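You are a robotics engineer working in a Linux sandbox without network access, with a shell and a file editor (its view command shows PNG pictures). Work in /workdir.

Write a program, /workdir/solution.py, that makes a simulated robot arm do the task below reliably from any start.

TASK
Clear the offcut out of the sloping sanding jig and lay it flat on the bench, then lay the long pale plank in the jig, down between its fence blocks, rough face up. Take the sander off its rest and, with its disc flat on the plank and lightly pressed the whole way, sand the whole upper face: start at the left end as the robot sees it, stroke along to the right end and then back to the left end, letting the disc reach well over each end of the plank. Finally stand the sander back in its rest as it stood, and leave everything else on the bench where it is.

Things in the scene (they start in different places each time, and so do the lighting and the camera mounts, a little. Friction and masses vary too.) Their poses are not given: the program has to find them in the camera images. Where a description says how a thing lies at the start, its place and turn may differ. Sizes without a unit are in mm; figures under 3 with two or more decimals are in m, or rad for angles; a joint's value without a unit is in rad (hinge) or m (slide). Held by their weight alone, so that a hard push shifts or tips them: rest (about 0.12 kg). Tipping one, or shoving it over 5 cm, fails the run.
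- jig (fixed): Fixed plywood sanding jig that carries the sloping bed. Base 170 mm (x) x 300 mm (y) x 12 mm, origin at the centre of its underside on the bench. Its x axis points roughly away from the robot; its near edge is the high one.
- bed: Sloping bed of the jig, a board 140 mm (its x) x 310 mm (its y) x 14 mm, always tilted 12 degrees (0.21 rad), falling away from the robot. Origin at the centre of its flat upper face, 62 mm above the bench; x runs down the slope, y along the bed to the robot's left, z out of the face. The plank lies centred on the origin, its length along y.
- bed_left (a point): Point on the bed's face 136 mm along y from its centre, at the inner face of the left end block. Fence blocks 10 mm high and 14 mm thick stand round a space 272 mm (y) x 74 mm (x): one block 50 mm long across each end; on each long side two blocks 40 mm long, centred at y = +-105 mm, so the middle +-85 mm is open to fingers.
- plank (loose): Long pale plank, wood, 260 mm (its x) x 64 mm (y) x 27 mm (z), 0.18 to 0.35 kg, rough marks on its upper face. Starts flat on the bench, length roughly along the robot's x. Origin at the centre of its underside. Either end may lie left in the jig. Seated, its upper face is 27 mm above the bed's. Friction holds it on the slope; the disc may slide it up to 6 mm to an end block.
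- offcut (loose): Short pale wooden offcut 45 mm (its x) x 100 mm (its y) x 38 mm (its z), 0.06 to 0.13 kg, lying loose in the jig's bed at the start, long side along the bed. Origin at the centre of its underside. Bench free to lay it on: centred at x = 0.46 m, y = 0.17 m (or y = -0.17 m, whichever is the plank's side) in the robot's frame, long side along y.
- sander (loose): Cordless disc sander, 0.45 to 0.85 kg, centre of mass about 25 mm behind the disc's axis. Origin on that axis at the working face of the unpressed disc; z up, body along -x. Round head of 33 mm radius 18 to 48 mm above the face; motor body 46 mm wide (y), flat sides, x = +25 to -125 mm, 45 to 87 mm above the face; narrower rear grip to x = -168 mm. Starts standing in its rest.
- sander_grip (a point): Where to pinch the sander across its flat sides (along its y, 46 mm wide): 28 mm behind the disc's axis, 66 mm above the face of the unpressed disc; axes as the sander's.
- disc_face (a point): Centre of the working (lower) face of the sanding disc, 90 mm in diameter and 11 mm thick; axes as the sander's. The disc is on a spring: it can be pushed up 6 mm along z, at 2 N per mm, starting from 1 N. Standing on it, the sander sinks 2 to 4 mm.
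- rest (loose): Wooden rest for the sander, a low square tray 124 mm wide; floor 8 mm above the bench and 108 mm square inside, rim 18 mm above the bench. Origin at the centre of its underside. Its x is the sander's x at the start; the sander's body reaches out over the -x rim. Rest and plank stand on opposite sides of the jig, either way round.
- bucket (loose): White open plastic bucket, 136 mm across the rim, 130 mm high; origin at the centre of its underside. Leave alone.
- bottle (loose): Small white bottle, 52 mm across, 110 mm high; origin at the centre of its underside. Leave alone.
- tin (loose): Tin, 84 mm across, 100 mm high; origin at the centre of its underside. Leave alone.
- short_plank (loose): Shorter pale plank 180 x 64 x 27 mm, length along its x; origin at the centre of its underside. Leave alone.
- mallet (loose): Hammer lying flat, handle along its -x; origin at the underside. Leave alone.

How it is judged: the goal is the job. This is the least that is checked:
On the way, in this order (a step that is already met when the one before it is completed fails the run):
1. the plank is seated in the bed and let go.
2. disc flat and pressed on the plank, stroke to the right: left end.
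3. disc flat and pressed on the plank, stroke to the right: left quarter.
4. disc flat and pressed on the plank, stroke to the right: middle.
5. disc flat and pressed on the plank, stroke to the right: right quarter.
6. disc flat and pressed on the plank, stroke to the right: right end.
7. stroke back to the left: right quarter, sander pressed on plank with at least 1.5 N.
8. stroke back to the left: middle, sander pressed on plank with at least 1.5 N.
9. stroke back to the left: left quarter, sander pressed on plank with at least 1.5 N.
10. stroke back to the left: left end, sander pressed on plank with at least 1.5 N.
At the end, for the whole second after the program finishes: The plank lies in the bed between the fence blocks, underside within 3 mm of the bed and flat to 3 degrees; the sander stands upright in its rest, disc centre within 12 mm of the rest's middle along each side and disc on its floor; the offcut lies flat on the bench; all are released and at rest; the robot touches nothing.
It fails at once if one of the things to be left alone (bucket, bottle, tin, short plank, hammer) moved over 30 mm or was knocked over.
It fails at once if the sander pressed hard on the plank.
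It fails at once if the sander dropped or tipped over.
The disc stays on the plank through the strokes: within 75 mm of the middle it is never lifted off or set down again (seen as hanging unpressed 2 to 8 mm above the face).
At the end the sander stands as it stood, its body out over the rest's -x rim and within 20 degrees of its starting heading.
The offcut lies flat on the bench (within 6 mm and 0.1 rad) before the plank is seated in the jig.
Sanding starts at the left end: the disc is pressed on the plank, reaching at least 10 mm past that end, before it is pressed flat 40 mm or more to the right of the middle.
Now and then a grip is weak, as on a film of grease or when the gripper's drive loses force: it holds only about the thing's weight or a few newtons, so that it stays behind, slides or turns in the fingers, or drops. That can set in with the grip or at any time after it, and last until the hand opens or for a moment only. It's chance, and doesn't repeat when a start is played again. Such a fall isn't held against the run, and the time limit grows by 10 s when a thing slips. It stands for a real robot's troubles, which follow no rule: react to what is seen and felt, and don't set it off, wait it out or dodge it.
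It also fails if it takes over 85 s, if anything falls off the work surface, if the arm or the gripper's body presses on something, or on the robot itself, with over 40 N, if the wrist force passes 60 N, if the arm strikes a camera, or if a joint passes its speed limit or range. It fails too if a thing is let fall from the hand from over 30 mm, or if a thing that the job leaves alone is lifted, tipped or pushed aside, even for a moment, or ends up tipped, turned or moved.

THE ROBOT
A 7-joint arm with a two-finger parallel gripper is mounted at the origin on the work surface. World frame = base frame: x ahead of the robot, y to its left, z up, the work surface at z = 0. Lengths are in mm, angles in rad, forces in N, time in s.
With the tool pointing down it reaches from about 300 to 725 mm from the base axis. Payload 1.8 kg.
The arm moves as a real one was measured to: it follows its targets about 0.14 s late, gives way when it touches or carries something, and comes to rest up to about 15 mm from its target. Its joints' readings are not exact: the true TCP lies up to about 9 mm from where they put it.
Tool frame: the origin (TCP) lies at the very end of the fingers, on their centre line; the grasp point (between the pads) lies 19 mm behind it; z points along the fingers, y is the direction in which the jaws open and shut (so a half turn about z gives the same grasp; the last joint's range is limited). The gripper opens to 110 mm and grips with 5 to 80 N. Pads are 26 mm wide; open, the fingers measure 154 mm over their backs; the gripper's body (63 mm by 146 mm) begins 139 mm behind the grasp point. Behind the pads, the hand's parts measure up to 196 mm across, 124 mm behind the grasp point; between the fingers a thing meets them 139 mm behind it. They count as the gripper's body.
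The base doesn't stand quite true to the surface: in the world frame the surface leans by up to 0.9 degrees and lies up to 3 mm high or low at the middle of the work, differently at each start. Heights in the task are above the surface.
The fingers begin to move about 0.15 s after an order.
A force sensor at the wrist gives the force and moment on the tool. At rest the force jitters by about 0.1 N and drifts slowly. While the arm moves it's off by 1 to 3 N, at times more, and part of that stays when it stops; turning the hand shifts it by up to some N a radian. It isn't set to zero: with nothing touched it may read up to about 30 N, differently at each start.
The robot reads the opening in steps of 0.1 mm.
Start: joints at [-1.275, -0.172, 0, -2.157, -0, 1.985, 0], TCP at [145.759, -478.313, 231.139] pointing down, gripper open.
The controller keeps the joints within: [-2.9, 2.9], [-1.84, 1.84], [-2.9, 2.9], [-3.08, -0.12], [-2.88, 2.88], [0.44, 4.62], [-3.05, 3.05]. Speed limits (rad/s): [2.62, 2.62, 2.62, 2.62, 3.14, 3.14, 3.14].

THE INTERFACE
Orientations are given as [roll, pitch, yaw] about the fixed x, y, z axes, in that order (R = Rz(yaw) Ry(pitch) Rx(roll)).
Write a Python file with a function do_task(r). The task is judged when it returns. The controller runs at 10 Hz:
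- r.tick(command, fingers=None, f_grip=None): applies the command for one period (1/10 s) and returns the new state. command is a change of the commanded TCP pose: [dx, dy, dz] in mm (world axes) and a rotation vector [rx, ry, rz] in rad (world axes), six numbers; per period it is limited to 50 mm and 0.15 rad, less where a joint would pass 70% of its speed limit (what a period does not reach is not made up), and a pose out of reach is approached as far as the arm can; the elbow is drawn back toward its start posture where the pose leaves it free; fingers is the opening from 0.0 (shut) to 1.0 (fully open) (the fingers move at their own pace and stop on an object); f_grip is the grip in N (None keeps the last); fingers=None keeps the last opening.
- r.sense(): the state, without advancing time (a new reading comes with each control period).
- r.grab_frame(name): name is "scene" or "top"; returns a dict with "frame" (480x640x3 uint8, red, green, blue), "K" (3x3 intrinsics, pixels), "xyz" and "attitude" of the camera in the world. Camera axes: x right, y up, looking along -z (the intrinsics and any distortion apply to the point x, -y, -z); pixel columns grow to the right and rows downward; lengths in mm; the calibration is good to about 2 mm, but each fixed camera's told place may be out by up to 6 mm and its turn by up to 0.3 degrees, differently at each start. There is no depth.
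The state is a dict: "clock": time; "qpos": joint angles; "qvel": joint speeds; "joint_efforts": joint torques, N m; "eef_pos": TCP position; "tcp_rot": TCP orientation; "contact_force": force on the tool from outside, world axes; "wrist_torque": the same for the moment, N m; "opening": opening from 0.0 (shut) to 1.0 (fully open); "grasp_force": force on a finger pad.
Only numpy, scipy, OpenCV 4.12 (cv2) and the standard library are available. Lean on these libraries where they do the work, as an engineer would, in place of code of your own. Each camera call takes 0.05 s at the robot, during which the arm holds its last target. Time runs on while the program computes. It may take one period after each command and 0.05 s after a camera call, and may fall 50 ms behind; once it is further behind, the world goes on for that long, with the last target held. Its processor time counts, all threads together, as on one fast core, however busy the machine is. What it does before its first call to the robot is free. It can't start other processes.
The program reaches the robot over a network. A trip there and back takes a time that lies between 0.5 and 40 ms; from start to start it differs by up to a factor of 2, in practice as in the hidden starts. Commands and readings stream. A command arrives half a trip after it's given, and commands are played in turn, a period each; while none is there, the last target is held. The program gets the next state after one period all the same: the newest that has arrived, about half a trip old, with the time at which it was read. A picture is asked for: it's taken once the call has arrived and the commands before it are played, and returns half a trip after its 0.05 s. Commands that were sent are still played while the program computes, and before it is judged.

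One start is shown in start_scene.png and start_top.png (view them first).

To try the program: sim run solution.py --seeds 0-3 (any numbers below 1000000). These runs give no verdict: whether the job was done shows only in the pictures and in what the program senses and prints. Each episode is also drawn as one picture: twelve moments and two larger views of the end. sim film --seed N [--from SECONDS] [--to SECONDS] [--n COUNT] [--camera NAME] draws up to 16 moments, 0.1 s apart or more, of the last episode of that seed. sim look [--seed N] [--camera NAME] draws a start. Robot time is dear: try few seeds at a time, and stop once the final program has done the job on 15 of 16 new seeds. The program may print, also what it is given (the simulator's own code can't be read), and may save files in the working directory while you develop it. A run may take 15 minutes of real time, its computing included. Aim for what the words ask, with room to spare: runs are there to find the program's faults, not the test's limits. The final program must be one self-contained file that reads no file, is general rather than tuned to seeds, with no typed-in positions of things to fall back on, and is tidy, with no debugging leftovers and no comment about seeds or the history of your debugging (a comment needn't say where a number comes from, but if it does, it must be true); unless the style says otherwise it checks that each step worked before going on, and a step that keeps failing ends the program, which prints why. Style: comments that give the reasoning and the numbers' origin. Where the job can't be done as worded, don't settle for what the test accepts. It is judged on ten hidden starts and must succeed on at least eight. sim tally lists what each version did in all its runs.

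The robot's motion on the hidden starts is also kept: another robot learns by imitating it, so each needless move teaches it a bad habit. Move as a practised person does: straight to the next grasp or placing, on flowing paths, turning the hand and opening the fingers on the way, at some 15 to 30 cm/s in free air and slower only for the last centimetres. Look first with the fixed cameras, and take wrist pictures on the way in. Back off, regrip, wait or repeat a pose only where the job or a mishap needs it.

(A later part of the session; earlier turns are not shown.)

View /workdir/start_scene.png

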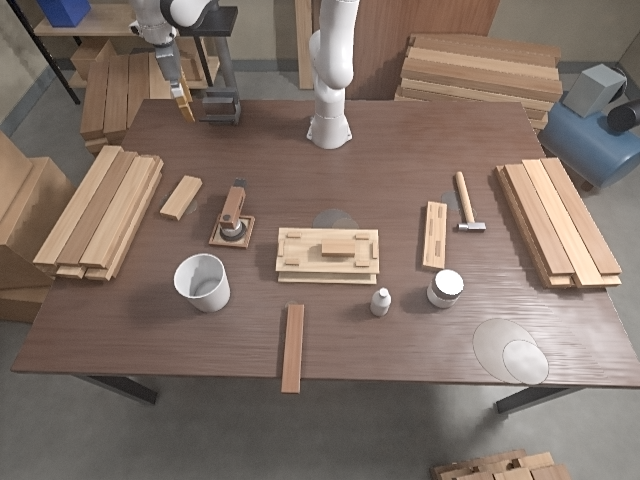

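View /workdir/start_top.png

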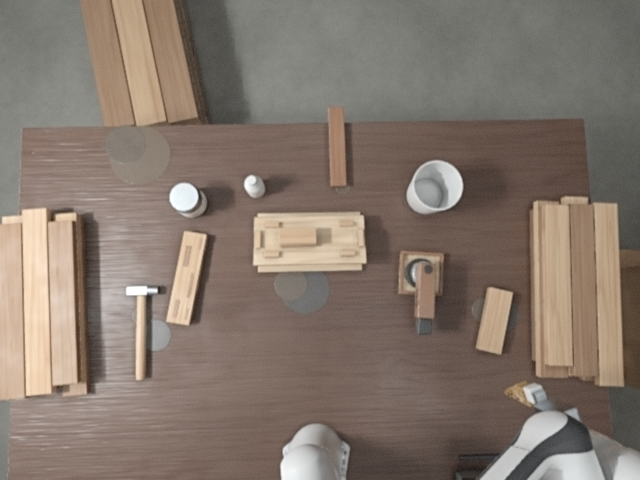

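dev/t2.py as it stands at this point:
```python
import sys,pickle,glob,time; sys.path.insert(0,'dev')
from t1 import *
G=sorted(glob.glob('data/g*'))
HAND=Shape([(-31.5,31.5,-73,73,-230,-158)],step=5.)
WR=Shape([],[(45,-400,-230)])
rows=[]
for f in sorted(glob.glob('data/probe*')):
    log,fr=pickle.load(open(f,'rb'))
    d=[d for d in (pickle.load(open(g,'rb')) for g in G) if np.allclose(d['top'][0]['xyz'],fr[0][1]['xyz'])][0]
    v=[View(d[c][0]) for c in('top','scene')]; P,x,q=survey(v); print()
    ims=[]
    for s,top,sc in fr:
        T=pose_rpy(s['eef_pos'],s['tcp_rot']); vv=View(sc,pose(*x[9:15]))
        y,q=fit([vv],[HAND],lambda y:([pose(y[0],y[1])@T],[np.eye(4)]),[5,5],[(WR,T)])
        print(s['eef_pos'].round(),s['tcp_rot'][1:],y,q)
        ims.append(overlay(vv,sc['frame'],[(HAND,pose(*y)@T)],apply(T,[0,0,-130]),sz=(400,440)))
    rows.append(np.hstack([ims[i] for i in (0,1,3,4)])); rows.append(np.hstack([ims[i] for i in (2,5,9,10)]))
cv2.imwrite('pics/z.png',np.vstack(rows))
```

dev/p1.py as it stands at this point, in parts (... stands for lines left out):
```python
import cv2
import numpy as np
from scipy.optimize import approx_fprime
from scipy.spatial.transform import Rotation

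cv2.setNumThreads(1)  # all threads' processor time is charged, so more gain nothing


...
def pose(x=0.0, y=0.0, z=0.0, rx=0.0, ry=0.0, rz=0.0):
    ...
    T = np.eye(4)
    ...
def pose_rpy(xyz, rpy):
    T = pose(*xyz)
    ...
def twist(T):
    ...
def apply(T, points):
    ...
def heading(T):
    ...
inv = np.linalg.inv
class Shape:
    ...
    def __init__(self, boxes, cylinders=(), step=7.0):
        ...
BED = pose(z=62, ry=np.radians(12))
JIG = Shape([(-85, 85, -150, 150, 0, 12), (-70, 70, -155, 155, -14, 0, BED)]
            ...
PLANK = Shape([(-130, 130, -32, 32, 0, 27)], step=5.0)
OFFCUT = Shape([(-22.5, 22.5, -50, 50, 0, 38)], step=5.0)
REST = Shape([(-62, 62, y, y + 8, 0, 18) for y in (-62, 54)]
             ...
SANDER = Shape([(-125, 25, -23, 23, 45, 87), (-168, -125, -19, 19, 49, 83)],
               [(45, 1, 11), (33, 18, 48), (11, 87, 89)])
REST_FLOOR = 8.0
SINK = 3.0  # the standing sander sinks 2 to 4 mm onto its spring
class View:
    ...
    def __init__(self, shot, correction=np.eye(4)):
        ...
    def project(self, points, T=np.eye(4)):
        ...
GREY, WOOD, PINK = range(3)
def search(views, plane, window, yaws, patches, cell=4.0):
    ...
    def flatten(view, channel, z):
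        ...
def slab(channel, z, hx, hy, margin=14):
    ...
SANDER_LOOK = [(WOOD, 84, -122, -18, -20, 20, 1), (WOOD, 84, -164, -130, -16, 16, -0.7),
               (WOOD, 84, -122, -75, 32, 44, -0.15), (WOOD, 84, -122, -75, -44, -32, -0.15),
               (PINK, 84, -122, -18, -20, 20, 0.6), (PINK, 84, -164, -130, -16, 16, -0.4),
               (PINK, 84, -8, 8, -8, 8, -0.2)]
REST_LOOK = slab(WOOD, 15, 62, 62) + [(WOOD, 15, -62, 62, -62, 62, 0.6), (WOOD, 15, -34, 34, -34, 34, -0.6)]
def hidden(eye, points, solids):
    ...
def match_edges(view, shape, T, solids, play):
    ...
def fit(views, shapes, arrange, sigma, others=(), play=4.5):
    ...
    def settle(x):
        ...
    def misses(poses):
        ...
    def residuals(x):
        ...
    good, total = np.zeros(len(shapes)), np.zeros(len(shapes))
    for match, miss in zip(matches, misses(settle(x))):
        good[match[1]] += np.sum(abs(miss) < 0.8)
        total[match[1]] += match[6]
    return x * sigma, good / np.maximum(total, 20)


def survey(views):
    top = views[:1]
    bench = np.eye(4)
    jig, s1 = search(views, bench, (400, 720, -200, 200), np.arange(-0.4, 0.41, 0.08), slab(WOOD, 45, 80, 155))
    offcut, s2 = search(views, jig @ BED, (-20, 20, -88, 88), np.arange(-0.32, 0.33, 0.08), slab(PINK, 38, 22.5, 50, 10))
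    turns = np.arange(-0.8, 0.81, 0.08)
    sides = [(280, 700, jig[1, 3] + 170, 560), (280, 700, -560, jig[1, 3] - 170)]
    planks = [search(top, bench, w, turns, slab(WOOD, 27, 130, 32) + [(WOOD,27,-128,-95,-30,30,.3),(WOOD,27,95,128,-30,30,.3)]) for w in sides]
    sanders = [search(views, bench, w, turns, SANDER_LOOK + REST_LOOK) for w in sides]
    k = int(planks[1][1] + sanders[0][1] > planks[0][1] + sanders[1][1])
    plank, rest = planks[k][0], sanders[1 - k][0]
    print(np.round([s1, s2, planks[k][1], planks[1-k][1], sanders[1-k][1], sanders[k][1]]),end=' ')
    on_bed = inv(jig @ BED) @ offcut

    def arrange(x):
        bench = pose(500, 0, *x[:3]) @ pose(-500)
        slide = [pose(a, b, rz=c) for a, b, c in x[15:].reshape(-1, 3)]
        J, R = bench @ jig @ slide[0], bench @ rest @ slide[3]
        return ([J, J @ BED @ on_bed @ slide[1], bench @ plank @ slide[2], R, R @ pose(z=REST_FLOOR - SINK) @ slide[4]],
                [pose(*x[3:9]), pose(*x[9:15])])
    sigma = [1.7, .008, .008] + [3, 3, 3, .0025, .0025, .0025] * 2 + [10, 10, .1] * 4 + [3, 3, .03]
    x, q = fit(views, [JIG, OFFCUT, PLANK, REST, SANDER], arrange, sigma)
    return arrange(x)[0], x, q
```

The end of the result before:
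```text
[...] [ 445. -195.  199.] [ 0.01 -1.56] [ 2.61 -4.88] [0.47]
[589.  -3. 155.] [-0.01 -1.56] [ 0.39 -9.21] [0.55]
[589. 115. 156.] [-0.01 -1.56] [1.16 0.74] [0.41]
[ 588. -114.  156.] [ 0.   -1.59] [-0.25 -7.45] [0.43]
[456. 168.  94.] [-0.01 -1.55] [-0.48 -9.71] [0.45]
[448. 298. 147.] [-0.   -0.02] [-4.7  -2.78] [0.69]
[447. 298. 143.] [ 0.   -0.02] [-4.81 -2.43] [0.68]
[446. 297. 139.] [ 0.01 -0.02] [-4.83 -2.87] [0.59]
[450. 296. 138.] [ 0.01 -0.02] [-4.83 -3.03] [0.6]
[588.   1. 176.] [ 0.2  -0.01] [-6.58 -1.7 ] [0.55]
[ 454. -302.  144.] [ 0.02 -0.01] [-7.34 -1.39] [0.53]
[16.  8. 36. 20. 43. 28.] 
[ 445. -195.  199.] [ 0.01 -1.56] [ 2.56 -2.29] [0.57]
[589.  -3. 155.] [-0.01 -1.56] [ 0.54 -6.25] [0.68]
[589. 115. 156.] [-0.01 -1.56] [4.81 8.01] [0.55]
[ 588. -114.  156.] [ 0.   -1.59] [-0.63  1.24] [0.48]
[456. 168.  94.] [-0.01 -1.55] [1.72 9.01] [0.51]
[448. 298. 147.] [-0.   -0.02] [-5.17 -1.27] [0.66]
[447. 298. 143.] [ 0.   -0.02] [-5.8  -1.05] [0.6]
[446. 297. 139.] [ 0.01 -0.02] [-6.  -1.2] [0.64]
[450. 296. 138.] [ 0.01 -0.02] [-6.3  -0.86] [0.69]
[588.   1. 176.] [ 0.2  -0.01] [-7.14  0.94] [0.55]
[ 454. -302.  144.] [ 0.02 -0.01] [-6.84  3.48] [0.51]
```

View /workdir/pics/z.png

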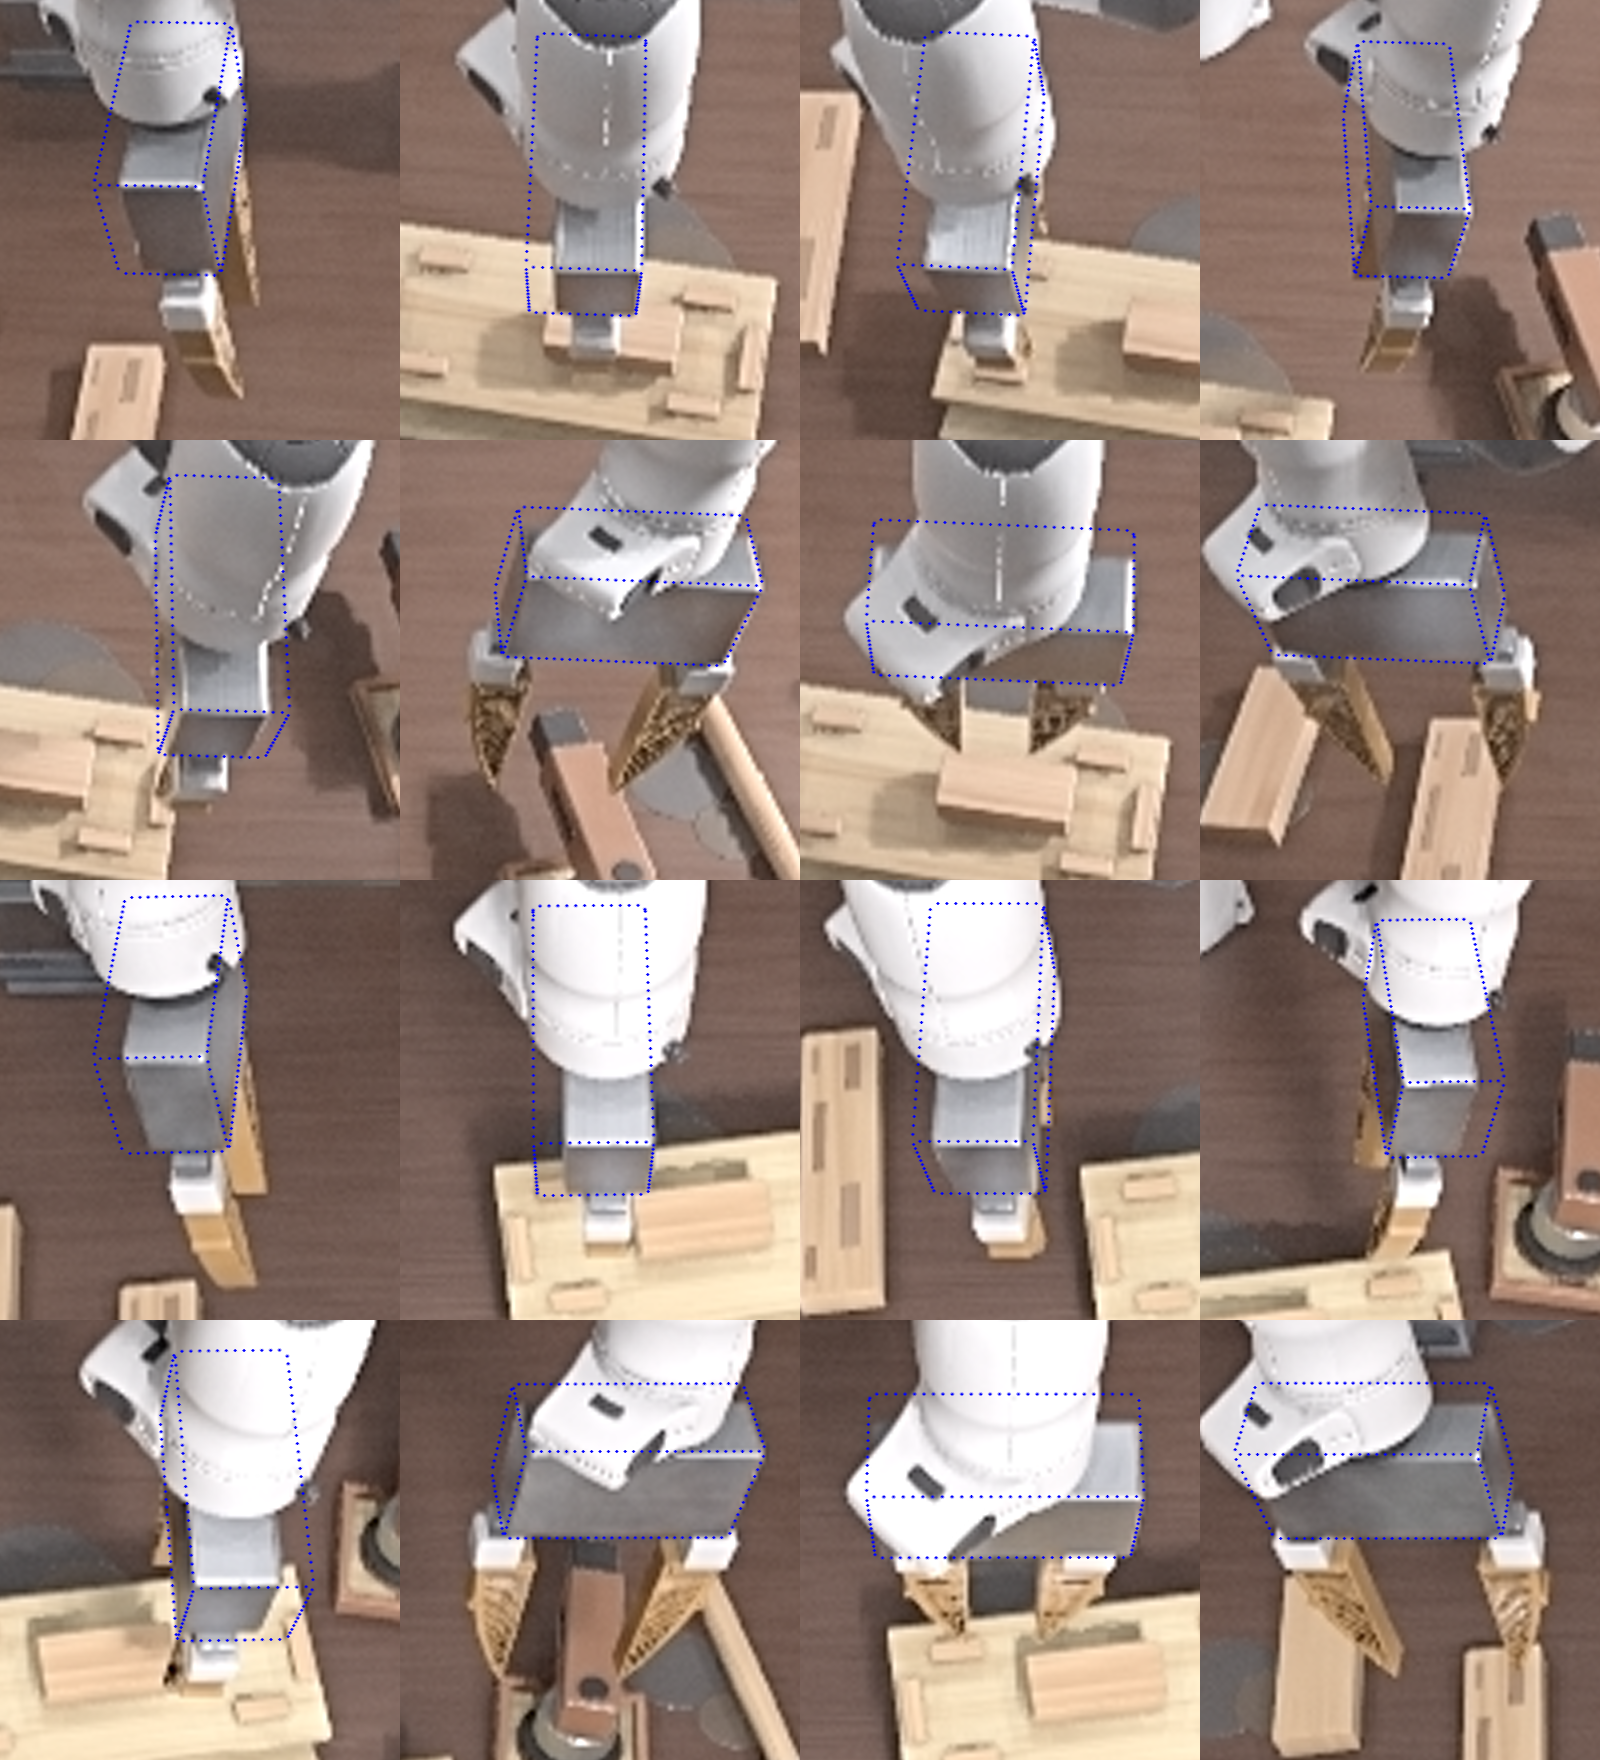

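```bash
cd /workdir; sed -i 's/-31.5,31.5,-73,73,-230,-158/-25,25,-73,73,-230.5,-158/; s/^WR=.*/WR=Shape([(0,92,-30,30,-300,-255,pose(rz=np.pi\/4))],[(46,-400,-240)])/; s/\[(HAND,pose(\*y)@T)\]/[(HAND,pose(*y)@T),(WR,pose(*y)@T)]/' dev/t2.py; python dev/t2.py
```

View /workdir/pics/z.png

```text
[10.  5. 28. 18. 30. 21.] 
[ 445. -195.  199.] [ 0.01 -1.56] [-0.8   2.29] [0.92]
[589.  -3. 155.] [-0.01 -1.56] [-0.02 -1.81] [0.87]
[589. 115. 156.] [-0.01 -1.56] [ 0.62 -4.09] [0.68]
[ 588. -114.  156.] [ 0.   -1.59] [-0.43 -0.55] [0.6]
[456. 168.  94.] [-0.01 -1.55] [-0.92 -2.18] [0.74]
[448. 298. 147.] [-0.   -0.02] [ 1.55 -2.29] [0.76]
[447. 298. 143.] [ 0.   -0.02] [ 1.19 -2.65] [0.71]
[446. 297. 139.] [ 0.01 -0.02] [ 1.85 -2.52] [0.71]
[450. 296. 138.] [ 0.01 -0.02] [ 1.68 -2.55] [0.67]
[588.   1. 176.] [ 0.2  -0.01] [ 0.26 -2.62] [0.78]
[ 454. -302.  144.] [ 0.02 -0.01] [-1.82  1.57] [0.77]
[16.  8. 36. 20. 43. 28.] 
[ 445. -195.  199.] [ 0.01 -1.56] [0.99 4.66] [0.67]
[589.  -3. 155.] [-0.01 -1.56] [-0.27  2.14] [0.87]
[589. 115. 156.] [-0.01 -1.56] [-0.79 -0.1 ] [0.71]
[ 588. -114.  156.] [ 0.   -1.59] [-1.22  3.49] [0.73]
[456. 168.  94.] [-0.01 -1.55] [-0.48  1.26] [0.8]
[448. 298. 147.] [-0.   -0.02] [ 0.58 -0.14] [0.77]
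[447. 298. 143.] [ 0.   -0.02] [ 0.24 -0.19] [0.79]
[446. 297. 139.] [ 0.01 -0.02] [ 0.33 -0.9 ] [0.75]
[450. 296. 138.] [ 0.01 -0.02] [ 0.02 -0.34] [0.75]
[588.   1. 176.] [ 0.2  -0.01] [2.46 0.38] [0.6]
[ 454. -302.  144.] [ 0.02 -0.01] [-0.51  4.52] [0.67]
```

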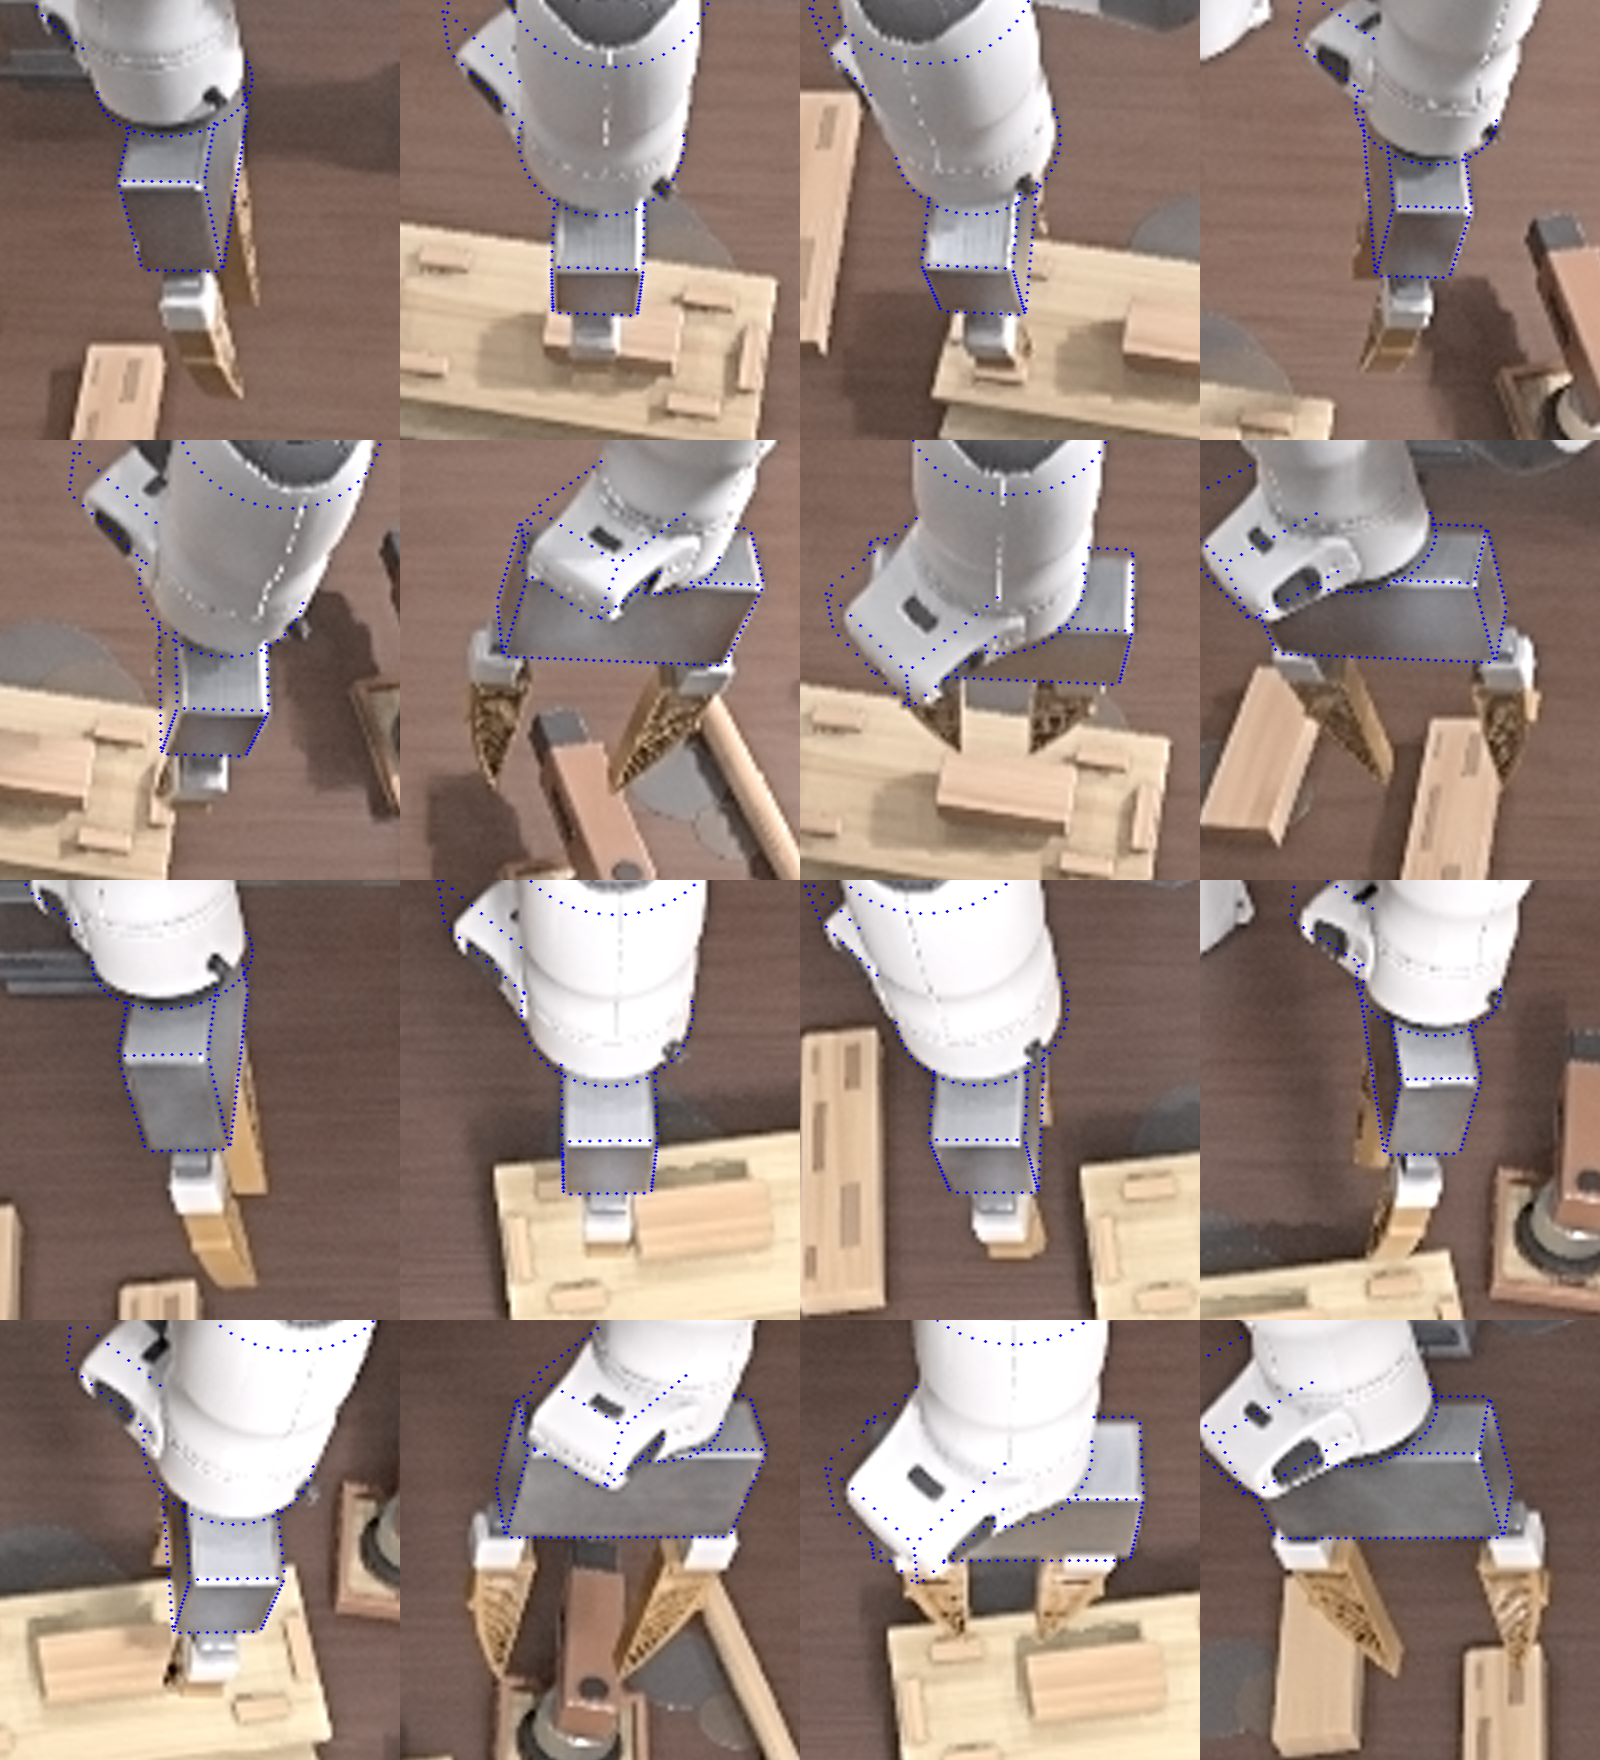

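```bash
cd /workdir; python - <<'E'
s=open('dev/p1.py').read()
open('dev/a_vision.py','w').write(s[:s.index('def survey')].replace('import cv2\n','from collections import deque\n\nimport cv2\n',1))
E
cat > dev/b_task.py <<'E'
HAND = Shape([(-25, 25, -73, 73, -230.5, -158)], step=5.0)
WRIST = Shape([(0, 92, -30, 30, -300, -255, pose(rz=np.pi / 4)), (-60, 60, -60, 60, -520, -330)], [(46, -330, -240)])
DOWN = pose(rx=np.pi)
STROKE = 110.0


class Slip(Exception):
    pass


class Failed(Exception):
    pass


def coordinates(T):
    return np.r_[T[:3, 3], Rotation.from_matrix((T @ DOWN)[:3, :3]).as_euler("xyz")]


def placed(c):
    return pose_rpy(c[:3], c[3:]) @ DOWN


def difference(A, B):
    return np.r_[A[:3, 3] - B[:3, 3], twist(A @ inv(B))[3:]]


def shifted(T, vector):
    return pose(*vector) @ T


def backed(T, distance):
    return T @ pose(z=-distance)


class Arm:
    SMOOTH = np.array([1, 2, 2, 2, 1]) / 8
    LAG = np.array([0.12, 0.28, 0.6])

    def __init__(self, r):
        self.r, self.state = r, r.sense()
        self.offset, self.doubt = np.zeros(3), np.eye(3) * 4.0 ** 2
        self.sent = self.reading()
        self.fixed_at = self.sent[:3, 3]
        self.trim = np.zeros(6)
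        self.opening, self.grip, self.width = STROKE, 40.0, None
        self.forces = deque([self.state["contact_force"]], 30)
        self.rest_at(coordinates(self.sent))

    def reading(self):
        return pose_rpy(self.state["eef_pos"], self.state["tcp_rot"])

    def tcp(self):
        return shifted(self.reading(), self.offset)

    def gap(self):
        return self.state["opening"] * STROKE

    def force(self, last, skip=0):
        return np.mean(list(self.forces)[-last - skip:len(self.forces) - skip], 0)

    def rest_at(self, c):
        self.trail, self.wanted = deque([c] * 5, 5), deque([c] * 4, 4)

    def aim(self, T):
        return coordinates(shifted(T, -self.offset))

    def step(self, c=None, nudge=0.0):
        self.trail.append(self.trail[-1] if c is None else c)
        self.wanted.append(self.SMOOTH @ self.trail + nudge)
        target = placed(self.wanted[-1])
        target[:3, :3] = pose(0, 0, 0, *self.trim[3:])[:3, :3] @ target[:3, :3]
        target[:3, 3] += self.trim[:3]
        self.state = self.r.tick(difference(target, self.sent), self.opening / STROKE, self.grip)
        self.sent = target
        self.forces.append(self.state["contact_force"])
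        self.error = difference(placed(self.LAG @ list(self.wanted)[:3]), self.reading())
        limit = np.repeat([25, 0.06], 3)
        self.trim = np.clip(self.trim + 0.25 * self.error, -limit, limit)
        if self.width and self.gap() < self.width - 10:
            raise Slip("it left the fingers")

    def line(self, T, speed):
        start, end = self.trail[-1], self.aim(T)
        seconds = max(np.linalg.norm((end - start)[:3]) / speed, np.linalg.norm((end - start)[3:]) / 1.2)
        return np.linspace(start, end, max(round(seconds * 10), 1) + 1)[1:]

    def move(self, T, speed=280):
        for c in self.line(T, speed):
            self.step(c)

    def settle(self, within=1.5):
        for k in range(15):
            self.step()
            if k >= 4 and np.linalg.norm(self.wanted[-1][:3] - self.state["eef_pos"]) < within:
                break

    def feel(self, T, speed=25, force=3.0, beyond=14):
        up = -T[:3, 2]
        path = [*self.line(backed(T, -beyond), speed)]
        for c in path + path[-1:] * 6:
            self.step(c)
            if (self.force(1) - self.force(4, 3)) @ up > force:
                c = self.wanted[-1].copy()
                c[:3] += up * ((self.state["eef_pos"] - c[:3]) @ up)
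                self.rest_at(c)
                return (self.tcp() - T)[:3, 3] @ up
        return None

    def correct(self, H, miss, noise):
        here = self.state["eef_pos"]
        self.doubt = self.doubt + np.eye(3) * (0.007 * np.linalg.norm(here - self.fixed_at)) ** 2
        self.fixed_at = here
        H, miss = np.atleast_2d(H), np.atleast_1d(miss)
        gain = self.doubt @ H.T @ inv(H @ self.doubt @ H.T + noise ** 2 * np.eye(len(H)))
        self.offset = self.offset + gain @ miss
        self.doubt = self.doubt - gain @ H @ self.doubt
        print('  offset', self.offset, 'miss', miss)

    def close(self, width, grip):
        self.opening, self.grip = 0.0, grip
        last = np.inf
        for k in range(15):
            self.step()
            if k >= 2 and abs(self.gap() - last) < 0.5 and self.state["grasp_force"] > 0:
                break
            last = self.gap()
        if abs(self.gap() - width) > 10:
            raise Slip("missed")
        self.width = self.gap()

    def release(self, opening):
        self.opening, self.width = opening, None
        for _ in range(10):
            self.step()
            if self.gap() > opening - 6:
                break

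    def solids(self):
        T, y = self.tcp(), self.gap() / 2
        fingers = Shape([(-14, 14, a, b, z0, z1) for z0, z1, t in ((-158, -60, 42), (-60, 0, 20)) for a, b in ((y, y + t), (-y - t, -y))], step=200)
        return [(WRIST, T), (fingers, T)]


class Job:
    def __init__(self, r):
        self.r, self.arm = r, Arm(r)
        self.corrections = {}
        self.survey()

    def view(self, name):
        return View(self.r.grab_frame(name), self.corrections.get(name, np.eye(4)))

    def survey(self):
        views = [self.view("top"), self.view("scene")]
        level = np.eye(4)
        jig, _ = search(views, level, (400, 720, -200, 200), np.arange(-0.4, 0.41, 0.08), slab(WOOD, 45, 80, 155))
        offcut, _ = search(views, jig @ BED, (-20, 20, -88, 88), np.arange(-0.32, 0.33, 0.08), slab(PINK, 38, 22.5, 50, 10))
        turns = np.arange(-0.8, 0.81, 0.08)
        sides = [(280, 700, jig[1, 3] + 170, 560), (280, 700, -560, jig[1, 3] - 170)]
        planks = [search(views[:1], level, w, turns, slab(WOOD, 27, 130, 32) + [(WOOD,27,-128,-95,-30,30,.3),(WOOD,27,95,128,-30,30,.3)]) for w in sides]
        sanders = [search(views, level, w, turns, SANDER_LOOK + REST_LOOK) for w in sides]
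        k = int(planks[1][1] + sanders[0][1] > planks[0][1] + sanders[1][1])
        plank, sander = planks[k][0], sanders[1 - k][0] @ pose(z=REST_FLOOR - SINK)
        on_bed = inv(jig @ BED) @ offcut

        def bench(x):
            return pose(500, 0, *x[:3]) @ pose(-500)

        def arrange(x):
            slide = [pose(a, b, rz=c) for a, b, c in x[15:].reshape(-1, 3)]
            B = bench(x)
            J = B @ jig @ slide[0]
            return ([J, J @ BED @ on_bed @ slide[1], B @ plank @ slide[2], B @ sander @ slide[3]],
                    [pose(*x[3:9]), pose(*x[9:15])])

        sigma = [1.7, .005, .005] + [3, 3, 3, .0025, .0025, .0025] * 2 + [10, 10, .1] * 4
        x, q = fit(views, [JIG, OFFCUT, PLANK, SANDER], arrange, sigma)
        (self.jig, self.offcut, self.plank, self.sander), corrections = arrange(x)
        self.bench, self.bed = bench(x), self.jig @ BED
        self.corrections = dict(zip(("top", "scene"), corrections))
        self.rest = self.sander @ pose(z=SINK - REST_FLOOR)
        print('survey', q, x[:3] * [1, 57, 57], [np.r_[T[:2, 3], heading(T)] for T in (self.jig, self.plank, self.sander)])

    def sight_hand(self, view):
        T = self.arm.tcp()
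        x, q = fit([view], [HAND], lambda x: ([pose(*x) @ T], [np.eye(4)]), [6, 6], [(WRIST, T)])
        ray = apply(T, [0, 0, -190]) - view.T[:3, 3]
        print('  hand', q)
        if q[0] > 0.5:
            self.arm.correct(np.c_[np.eye(2), -ray[:2] / ray[2]], x, 1.2)

    def refit(self, views, shape, T, sigma, others=(), about=np.eye(4)):
        def arrange(x):
            return [T @ about @ pose(*x) @ inv(about)], [np.eye(4)] * len(views)
        x, q = fit(views, [shape], arrange, sigma, [*others, *self.arm.solids(), (HAND, self.arm.tcp())])
        print('  refit', x * [1, 1, 1, 57, 57, 57], q)
        return arrange(x)[0][0], q[0]

    def free_spot(self):
        def clearance(T, hx, hy, points):
            local = abs(apply(inv(T), points)[:, :2]) - [hx, hy]
            return np.linalg.norm(np.maximum(local, 0), axis=1).min()
        side = np.sign(self.plank[1, 3] - self.jig[1, 3])
        for dx, dy in sorted(np.mgrid[0:110:10, 0:110:10].reshape(2, -1).T.tolist(), key=np.linalg.norm):
            spot = self.bench @ pose(460 - dx, side * (170 - dy))
            outline = apply(spot, OFFCUT.points)
            if clearance(self.jig, 85, 155, outline) > 35 and clearance(self.plank, 130, 32, outline) > 40:
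                return spot
        raise Failed("no room")

    def say(self, *a):
        print('%.1f' % self.arm.state['clock'], *a)

    def run(self):
        arm = self.arm
        hold = pose(z=12, rz=-np.pi / 2) @ DOWN
        grasp = self.offcut @ hold
        arm.opening = 80
        arm.move(backed(grasp, 75))
        arm.move(backed(grasp, 15), 150)
        arm.move(grasp, 60)
        arm.settle(3)
        arm.close(45, 40)
        self.sight_hand(self.view('scene'))
        self.say('offcut held', arm.gap(), arm.state['grasp_force'])
        spot = self.free_spot()
        put = spot @ hold
        arm.move(backed(grasp, 45), 150)
        over = put.copy(); over[2, 3] = 110
        arm.move(over)
        arm.move(backed(put, 18), 180)
        self.say('touch', arm.feel(put))
        arm.release(70)
        v = self.view('scene'); self.sight_hand(v)
        self.refit([v], OFFCUT, spot, [6, 6, .01, .001, .001, .05])
        arm.move(backed(put, 65), 200)

        grasp = self.plank @ DOWN
        arm.opening = 86
        arm.move(backed(grasp, 75))
        arm.move(backed(grasp, 14), 130)
        d = arm.feel(grasp)
        self.say('touch', d)
        arm.correct([0, 0, 1], -d, 0.7)
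        arm.move(backed(grasp, 4))
        arm.close(64, 60)
        self.sight_hand(self.view('scene'))
        self.say('plank held', arm.gap(), arm.state['grasp_force'])
        hold = pose(z=(inv(self.plank) @ arm.tcp())[2, 3]) @ DOWN
        self.say(hold[2, 3])
        side = np.sign(self.plank[1, 3] - self.jig[1, 3])
        seat = self.bed @ pose(rz=-side * np.pi / 2)
        arm.move(self.plank @ pose(-10, 0, 40) @ hold, 150)
        arm.move(self.plank @ pose(-30, 0, 125) @ hold, 250)
        arm.move(backed(seat @ hold, 70))
        arm.move(backed(seat @ hold, 22), 130)
        arm.settle(2)
        v = self.view('scene'); self.sight_hand(v)
        T, q = self.refit([v], PLANK, arm.tcp() @ inv(hold), [8, 2, 1, .005, .02, .015], [(JIG, self.jig)])
        hold = inv(T) @ arm.tcp()
        arm.move(backed(seat @ hold, 14), 50)
        d = arm.feel(seat @ hold)
        self.say('touch', d)
        arm.correct(self.bed[:3, 2], -d, 1.0)
        arm.release(86)
        v = self.view('scene')
        self.refit([v], PLANK, seat, [5, 5, .01, .001, .001, .02], [(JIG, self.jig)])
        arm.move(backed(seat @ hold, 55), 200)

        hold = pose(-28, 0, 54) @ DOWN
        grasp = self.sander @ hold
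        arm.opening = 74
        arm.move(backed(grasp, 80))
        arm.move(backed(grasp, 15), 150)
        arm.move(grasp, 60)
        arm.settle(1.5)
        f0 = arm.force(2)
        arm.close(46, 80)
        v = self.view('scene'); self.sight_hand(v)
        T, q = self.refit([v], SANDER, self.sander, [5, 5, .5, .001, .001, .02])
        self.say('sander held', arm.gap(), arm.state['grasp_force'], twist(inv(T) @ arm.tcp() @ DOWN))
        face = self.bed @ pose(z=27)
        left, right = face @ pose(y=118) @ hold, face @ pose(y=-118) @ hold
        arm.move(backed(grasp, 25), 100)
        arm.move(grasp @ pose(-20, 0, -115), 250)
        arm.move(backed(left, 40))
        arm.move(backed(left, 14), 100)
        arm.settle(2)
        v = self.view('scene'); self.sight_hand(v)
        T, q = self.refit([v], SANDER, arm.tcp() @ inv(hold), [4, 2, 3, .005, .05, .015], about=pose(-28, 0, 70))
        self.refit([v], REST, self.rest, [5, 5, .01, .001, .001, .02])
        zero = arm.force(3)
        self.say('weight', zero - f0)
        d = arm.feel(left, 20, 3.0)
        self.say('touch', d)
        up = face[:3, 2]
        depth = -0.5
        for end in (right, left):
            path = [*arm.line(backed(end, d), 90)]
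            for c in [arm.trail[-1]] * 2 + path + path[-1:] * 3:
                f = (arm.force(2) - zero) @ up
                depth = np.clip(depth + 0.06 * (f - 6.5), -6, 4)
                arm.step(c, np.r_[up * depth, 0, 0, 0])
                print('   ', twist(inv(face) @ arm.tcp() @ inv(hold)) * [1, 1, 1, 57, 57, 57], '%.1f' % depth, (arm.force(1) - zero) @ face[:3, :3], arm.state['wrist_torque'] * 10)
        arm.move(backed(left, 45), 120)
        arm.move(grasp @ pose(-20, 0, -115))
        arm.move(backed(grasp, 45), 200)
        arm.move(backed(grasp, 20), 80)
        arm.settle(2)
        self.say('touch', arm.feel(grasp, 25, 4))
        arm.release(74)
        arm.move(backed(grasp, 80), 200)
        arm.settle(10)
        v = self.view('scene')
        self.refit([v], SANDER, self.sander, [5, 5, .5, .001, .001, .02])
        self.say('done')


def do_task(r):
    np.set_printoptions(precision=2, suppress=True, linewidth=200)
    Job(r).run()
E
cat > dev/wrap.py <<'E'


_do_task = do_task
class _Rec:
    def __init__(s, r): s.r, s.log, s.frames = r, [], []
    def sense(s): return s.r.sense()
    def tick(s, c, f=None, g=None):
        import sys
        a = sys._getframe(1).f_locals['self']
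        st = s.r.tick(c, f, g); s.log.append((np.array(c), f, g, st, a.wanted[-1].copy(), a.trim.copy())); return st
    def grab_frame(s, n):
        o = s.r.grab_frame(n); s.frames.append((n, o, s.r.sense())); return o
def do_task(r):
    import pickle
    np.set_printoptions(precision=2, suppress=True, linewidth=200)
    w = _Rec(r)
    try: _do_task(w)
    finally:
        key = '%d' % (abs(w.frames[0][1]['xyz'][0]) * 1000)
        print('log', key); pickle.dump((w.log, w.frames), open('/workdir/data/run%s.pk' % key, 'wb'))
E
cat dev/a_vision.py dev/b_task.py dev/wrap.py > dev/try.py; sim run dev/try.py --seeds 0
```

```text
seed 0: ran (40.53 s, 0.16 s of it while the program computed)
  peaks (forces smoothed over 0.04 s; joint_speed as a share of its limit): {'wrist_N': 7.91, 'joint_speed': 0.51}
  printed:
    survey [0.89 0.78 0.98 0.77] [ 1.61  0.07 -0.27] [array([564.3 , -24.88,  -0.14]), array([ 424.91, -326.22,    0.03]), array([491.77, 362.42,   0.19])]
      hand [0.58]
      offset [-1.17 -5.12  0.79] miss [-1.76 -5.31]
    5.1 offcut held 42.84126696832579 39.99094407640146
    8.3 touch -7.253304198383128
      hand [0.82]
      offset [-6.13  0.65 -4.7 ] miss [-0.47  8.76]
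      refit [ 0.65  9.8  -0.   -0.   -0.   -0.16] [0.82]
    11.9 touch -1.4668616548074627
      offset [-5.02  0.86 -3.27] miss [1.47]
      hand [0.79]
      offset [-6.46  1.56 -3.29] miss [-2.06  1.17]
    12.4 plank held 60.73990950226244 60.01480083687056
    12.4 0.03534734722470556
      hand [0.89]
      offset [-4.79  0.32 -4.27] miss [ 2.73 -1.46]
      refit [ 1.36  0.13  0.01  0.   -0.04  0.07] [0.74]
    17.2 touch 7.803197559615851
      offset [ -8.7    0.11 -10.26] miss [-7.8]
      refit [-1.24 -5.51 -0.    0.    0.   -0.84] [0.95]
      hand [0.87]
      offset [ -7.63   2.51 -10.04] miss [1.04 2.89]
      refit [-0.61 -1.06 -0.01 -0.    0.   -0.12] [0.82]
    21.8 sander held 42.49484162895928 79.86110130383167 [-26.61   0.99  54.69  -0.01  -0.    -0.01]
      hand [1.]
      offset [-7.26 -0.42 -9.66] miss [ 0.05 -3.56]
      refit [-2.54  0.39  0.32  0.04 -0.18 -0.06] [0.7]
      refit [-4.96 -0.3   0.    0.    0.    0.3 ] [0.73]
    25.0 weight [ 0.11 -0.29 -5.52]
    26.6 touch -3.377930597401564
        [ -0.41 116.9   -3.85  -0.03  -0.24  -0.01] -0.7 [-0.94 -0.3   4.71] [-1.84 -4.63  0.17]
        [ -0.38 116.89  -3.67  -0.01  -0.25  -0.03] -0.8 [-0.86 -0.37  4.64] [-1.76 -5.07  0.09]
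        [ -0.38 116.89  -3.64   0.01  -0.24  -0.04] -0.9 [-1.09 -0.07  4.54] [-1.39 -5.44 -0.11]
        [ -0.35 116.77  -3.65   0.05  -0.23  -0.05] -1.0 [-0.75  0.45  4.56] [ 1.06 -6.14 -0.57]
        [ -0.17 116.15  -3.62   0.1   -0.22  -0.12] -1.2 [-0.49  1.21  4.67] [ 3.16 -8.42 -0.96]
        [  0.56 113.81  -3.46   0.15  -0.23  -0.35] -1.3 [0.13 1.41 4.42] [ 3.53 -9.   -0.99]
        [  2.02 108.54  -3.16   0.18  -0.25  -0.8 ] -1.4 [0.17 1.13 2.98] [ 3.45 -8.97 -0.99]
        [  4.18 100.18  -2.8    0.12  -0.28  -1.15] -1.6 [0.02 2.08 2.63] [ 2.72 -9.16 -0.94]
        [ 5.99 90.03 -3.18  0.09 -0.23 -1.17] -1.8 [0.31 1.3  4.45] [ 2.35 -9.63 -0.85]
        [ 6.93 79.34 -3.7   0.1  -0.12 -1.02] -2.0 [0.99 1.9  3.36] [  2.37 -10.17  -0.88]
        [ 6.79 68.66 -3.69  0.1  -0.04 -0.8 ] -2.1 [0.13 0.72 4.57] [  1.87 -10.5   -0.71]
        [ 5.66 58.32 -3.72  0.07  0.02 -0.56] -2.3 [0.07 0.84 4.68] [  1.62 -10.51  -0.61]
        [ 4.09 48.7  -3.92  0.05  0.05 -0.34] -2.4 [-0.35  0.65  4.08] [  1.72 -10.48  -0.68]
        [ 2.49 39.86 -4.05  0.04  0.03 -0.16] -2.5 [0.31 0.48 4.53] [  1.83 -10.48  -0.73]
        [ 1.05 31.41 -4.15  0.04 -0.01 -0.03] -2.6 [0.2  1.28 5.4 ] [  2.19 -10.51  -0.76]
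        [-0.08 22.98 -4.29  0.04 -0.04  0.06] -2.7 [1.35 1.69 3.45] [  2.4  -10.46  -0.76]
        [-0.79 14.39 -4.45  0.05 -0.07  0.1 ] -2.9 [-0.17  0.97  4.09] [  2.68 -10.31  -0.74]
        [-1.08  5.5  -4.59  0.06 -0.1   0.11] -3.0 [-0.08  1.91  4.6 ] [  2.72 -10.23  -0.77]
        [-1.02 -3.63 -4.77  0.06 -0.12  0.1 ] -3.1 [-0.79  0.93  5.13] [  2.83 -10.23  -0.88]
        [ -0.73 -12.89  -4.93   0.07  -0.14   0.08] -3.2 [0.04 1.12 4.79] [  2.81 -10.3   -0.94]
        [ -0.31 -22.19  -5.06   0.06  -0.15   0.06] -3.3 [0.78 1.52 5.97] [  2.94 -10.35  -0.93]
        [  0.1  -31.45  -5.18   0.06  -0.16   0.04] -3.4 [-0.81  0.96  6.08] [  2.97 -10.43  -0.92]
        [  0.36 -40.64  -5.26   0.06  -0.17   0.02] -3.4 [0.37 0.65 5.72] [  3.01 -10.54  -0.95]
        [  0.43 -49.77  -5.33   0.05  -0.17   0.01] -3.5 [0.29 2.51 6.23] [  3.02 -10.54  -0.95]
        [  0.34 -58.86  -5.41   0.04  -0.17   0.01] -3.5 [0.47 1.98 6.53] [  2.98 -10.64  -0.92]
        [  0.12 -67.92  -5.47   0.03  -0.16   0.01] -3.5 [1.29 1.17 6.28] [  2.91 -10.71  -0.94]
        [ -0.21 -76.98  -5.49   0.03  -0.16   0.01] -3.5 [-0.09  1.38  5.88] [  2.96 -10.74  -0.9 ]
        [ -0.66 -86.03  -5.53   0.03  -0.15   0.01] -3.5 [0.08 1.87 7.01] [  2.96 -10.69  -0.87]
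        [ -1.21 -95.02  -5.57   0.03  -0.15   0.01] -3.5 [0.18 1.59 6.41] [  2.69 -10.85  -0.89]
        [  -1.84 -103.46   -5.65    0.05   -0.15   -0.  ] -3.5 [0.47 2.05 5.24] [  2.61 -10.66  -0.85]
        [  -2.47 -110.41   -5.75    0.1    -0.15   -0.03] -3.6 [0.49 1.4  5.16] [  2.57 -10.6   -0.86]
        [  -2.94 -115.15   -5.83    0.15   -0.16   -0.07] -3.6 [0.1  1.84 6.4 ] [  2.74 -10.63  -0.94]
        [  -3.19 -117.51   -5.87    0.17   -0.16   -0.09] -3.7 [0.61 1.58 5.9 ] [  3.06 -10.53  -0.93]
        [  -3.24 -117.95   -5.89    0.16   -0.15   -0.09] -3.7 [0.27 1.32 5.9 ] [  2.77 -10.63  -0.92]
        [  -3.24 -117.82   -5.9     0.04   -0.14    0.03] -3.7 [0.4  0.78 6.02] [  0.21 -10.04  -0.54]
        [  -3.23 -117.57   -5.92   -0.19   -0.11    0.27] -3.8 [-0.18 -0.93  6.31] [-4.05 -9.16  0.44]
        [  -3.12 -116.37   -5.95   -0.41   -0.08    0.59] -3.8 [ 0.02 -1.66  5.69] [-6.09 -8.07  0.94]
        [  -2.67 -111.8    -5.99   -0.4    -0.08    0.96] -3.8 [ 0.47 -1.89  5.39] [-5.97 -8.03  0.93]
        [  -1.99 -104.41   -6.07   -0.35   -0.08    1.08] -3.9 [-0.07 -2.21  6.01] [-6.53 -7.8   0.98]
        [ -1.22 -94.92  -6.13  -0.3   -0.09   0.98] -3.9 [ 0.04 -2.69  6.73] [-6.64 -7.59  0.99]
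        [ -0.56 -84.47  -6.16  -0.31  -0.09   0.8 ] -3.9 [-0.44 -1.97  6.28] [-6.29 -7.78  0.92]
        [ -0.07 -73.59  -6.17  -0.37  -0.09   0.62] -3.9 [-1.33 -0.93  6.64] [-5.33 -8.21  0.72]
        [  0.21 -62.83  -6.2   -0.44  -0.1    0.46] -3.9 [ 0.19 -0.52  7.16] [-4.57 -9.01  0.54]
        [  0.28 -52.73  -6.25  -0.52  -0.1    0.32] -3.9 [-0.36 -1.83  8.78] [-4.39 -9.46  0.59]
        [  0.24 -43.55  -6.29  -0.59  -0.11   0.21] -3.8 [ 0.43 -1.26  7.14] [-4.39 -9.55  0.55]
        [  0.22 -35.11  -6.31  -0.66  -0.14   0.13] -3.7 [ 0.16 -1.56  7.66] [-4.48 -9.79  0.55]
        [  0.15 -27.1   -6.32  -0.72  -0.18   0.07] -3.7 [ 1.19 -1.29  7.12] [-4.73 -9.9   0.49]
        [ -0.04 -18.68  -6.36  -0.71  -0.22   0.02] -3.6 [ 0.61 -2.08  8.28] [-5.08 -9.87  0.62]
        [-0.4  -9.45 -6.48 -0.58 -0.25 -0.01] -3.6 [-0.29 -2.27  8.96] [-5.48 -9.89  0.77]
        [-0.87  0.13 -6.58 -0.46 -0.25 -0.03] -3.4 [ 0.42 -1.87  9.22] [-6.2  -8.96  0.85]
        [-0.97  9.87 -6.52 -0.36 -0.28 -0.03] -3.3 [ 0.23 -1.48  8.8 ] [-6.57 -8.17  0.92]
        [-0.65 19.77 -6.48 -0.28 -0.33 -0.02] -3.1 [-0.48 -0.91  9.15] [-6.97 -7.6   1.09]
        [ 0.06 29.65 -6.46 -0.21 -0.38 -0.01] -3.0 [-0.53 -0.63  8.67] [-7.3  -7.26  1.12]
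        [ 1.06 39.38 -6.42 -0.15 -0.46  0.  ] -2.8 [-1.11 -2.01  8.21] [-7.53 -6.76  1.1 ]
        [ 1.95 48.88 -6.38 -0.09 -0.5   0.  ] -2.7 [-0.11 -1.16  9.53] [-7.87 -7.09  1.14]
        [ 2.33 58.14 -6.3  -0.05 -0.46  0.  ] -2.6 [-0.42 -1.73  9.5 ] [-7.97 -7.38  1.3 ]
        [ 2.34 67.3  -6.23 -0.02 -0.38 -0.  ] -2.4 [ 0.99 -1.65  7.89] [-8.12 -7.63  1.33]
        [ 2.13 76.47 -6.19  0.01 -0.28 -0.01] -2.3 [ 0.16 -2.5   7.84] [-8.07 -7.84  1.32]
        [ 1.82 85.66 -6.15  0.03 -0.19 -0.01] -2.2 [-0.27 -1.8   9.05] [-8.12 -8.04  1.23]
        [ 1.47 94.8  -6.1   0.04 -0.12 -0.01] -2.1 [-0.13 -1.79  8.86] [-8.01 -8.17  1.25]
        [  1.08 103.49  -6.06   0.03  -0.06   0.  ] -1.9 [ 0.59 -2.14  8.71] [-7.57 -8.28  1.25]
        [  0.76 110.8   -6.     0.03  -0.01   0.03] -1.8 [ 0.5  -1.24  9.53] [-7.08 -8.22  1.12]
    38.0 touch 1.521284623220123
      refit [-3.49 -0.04 -0.    0.    0.   -0.33] [0.81]
    39.1 done
    log 457103
seed 0 drawn, picture: /workdir/pics/film_17_0.png
1 run
```

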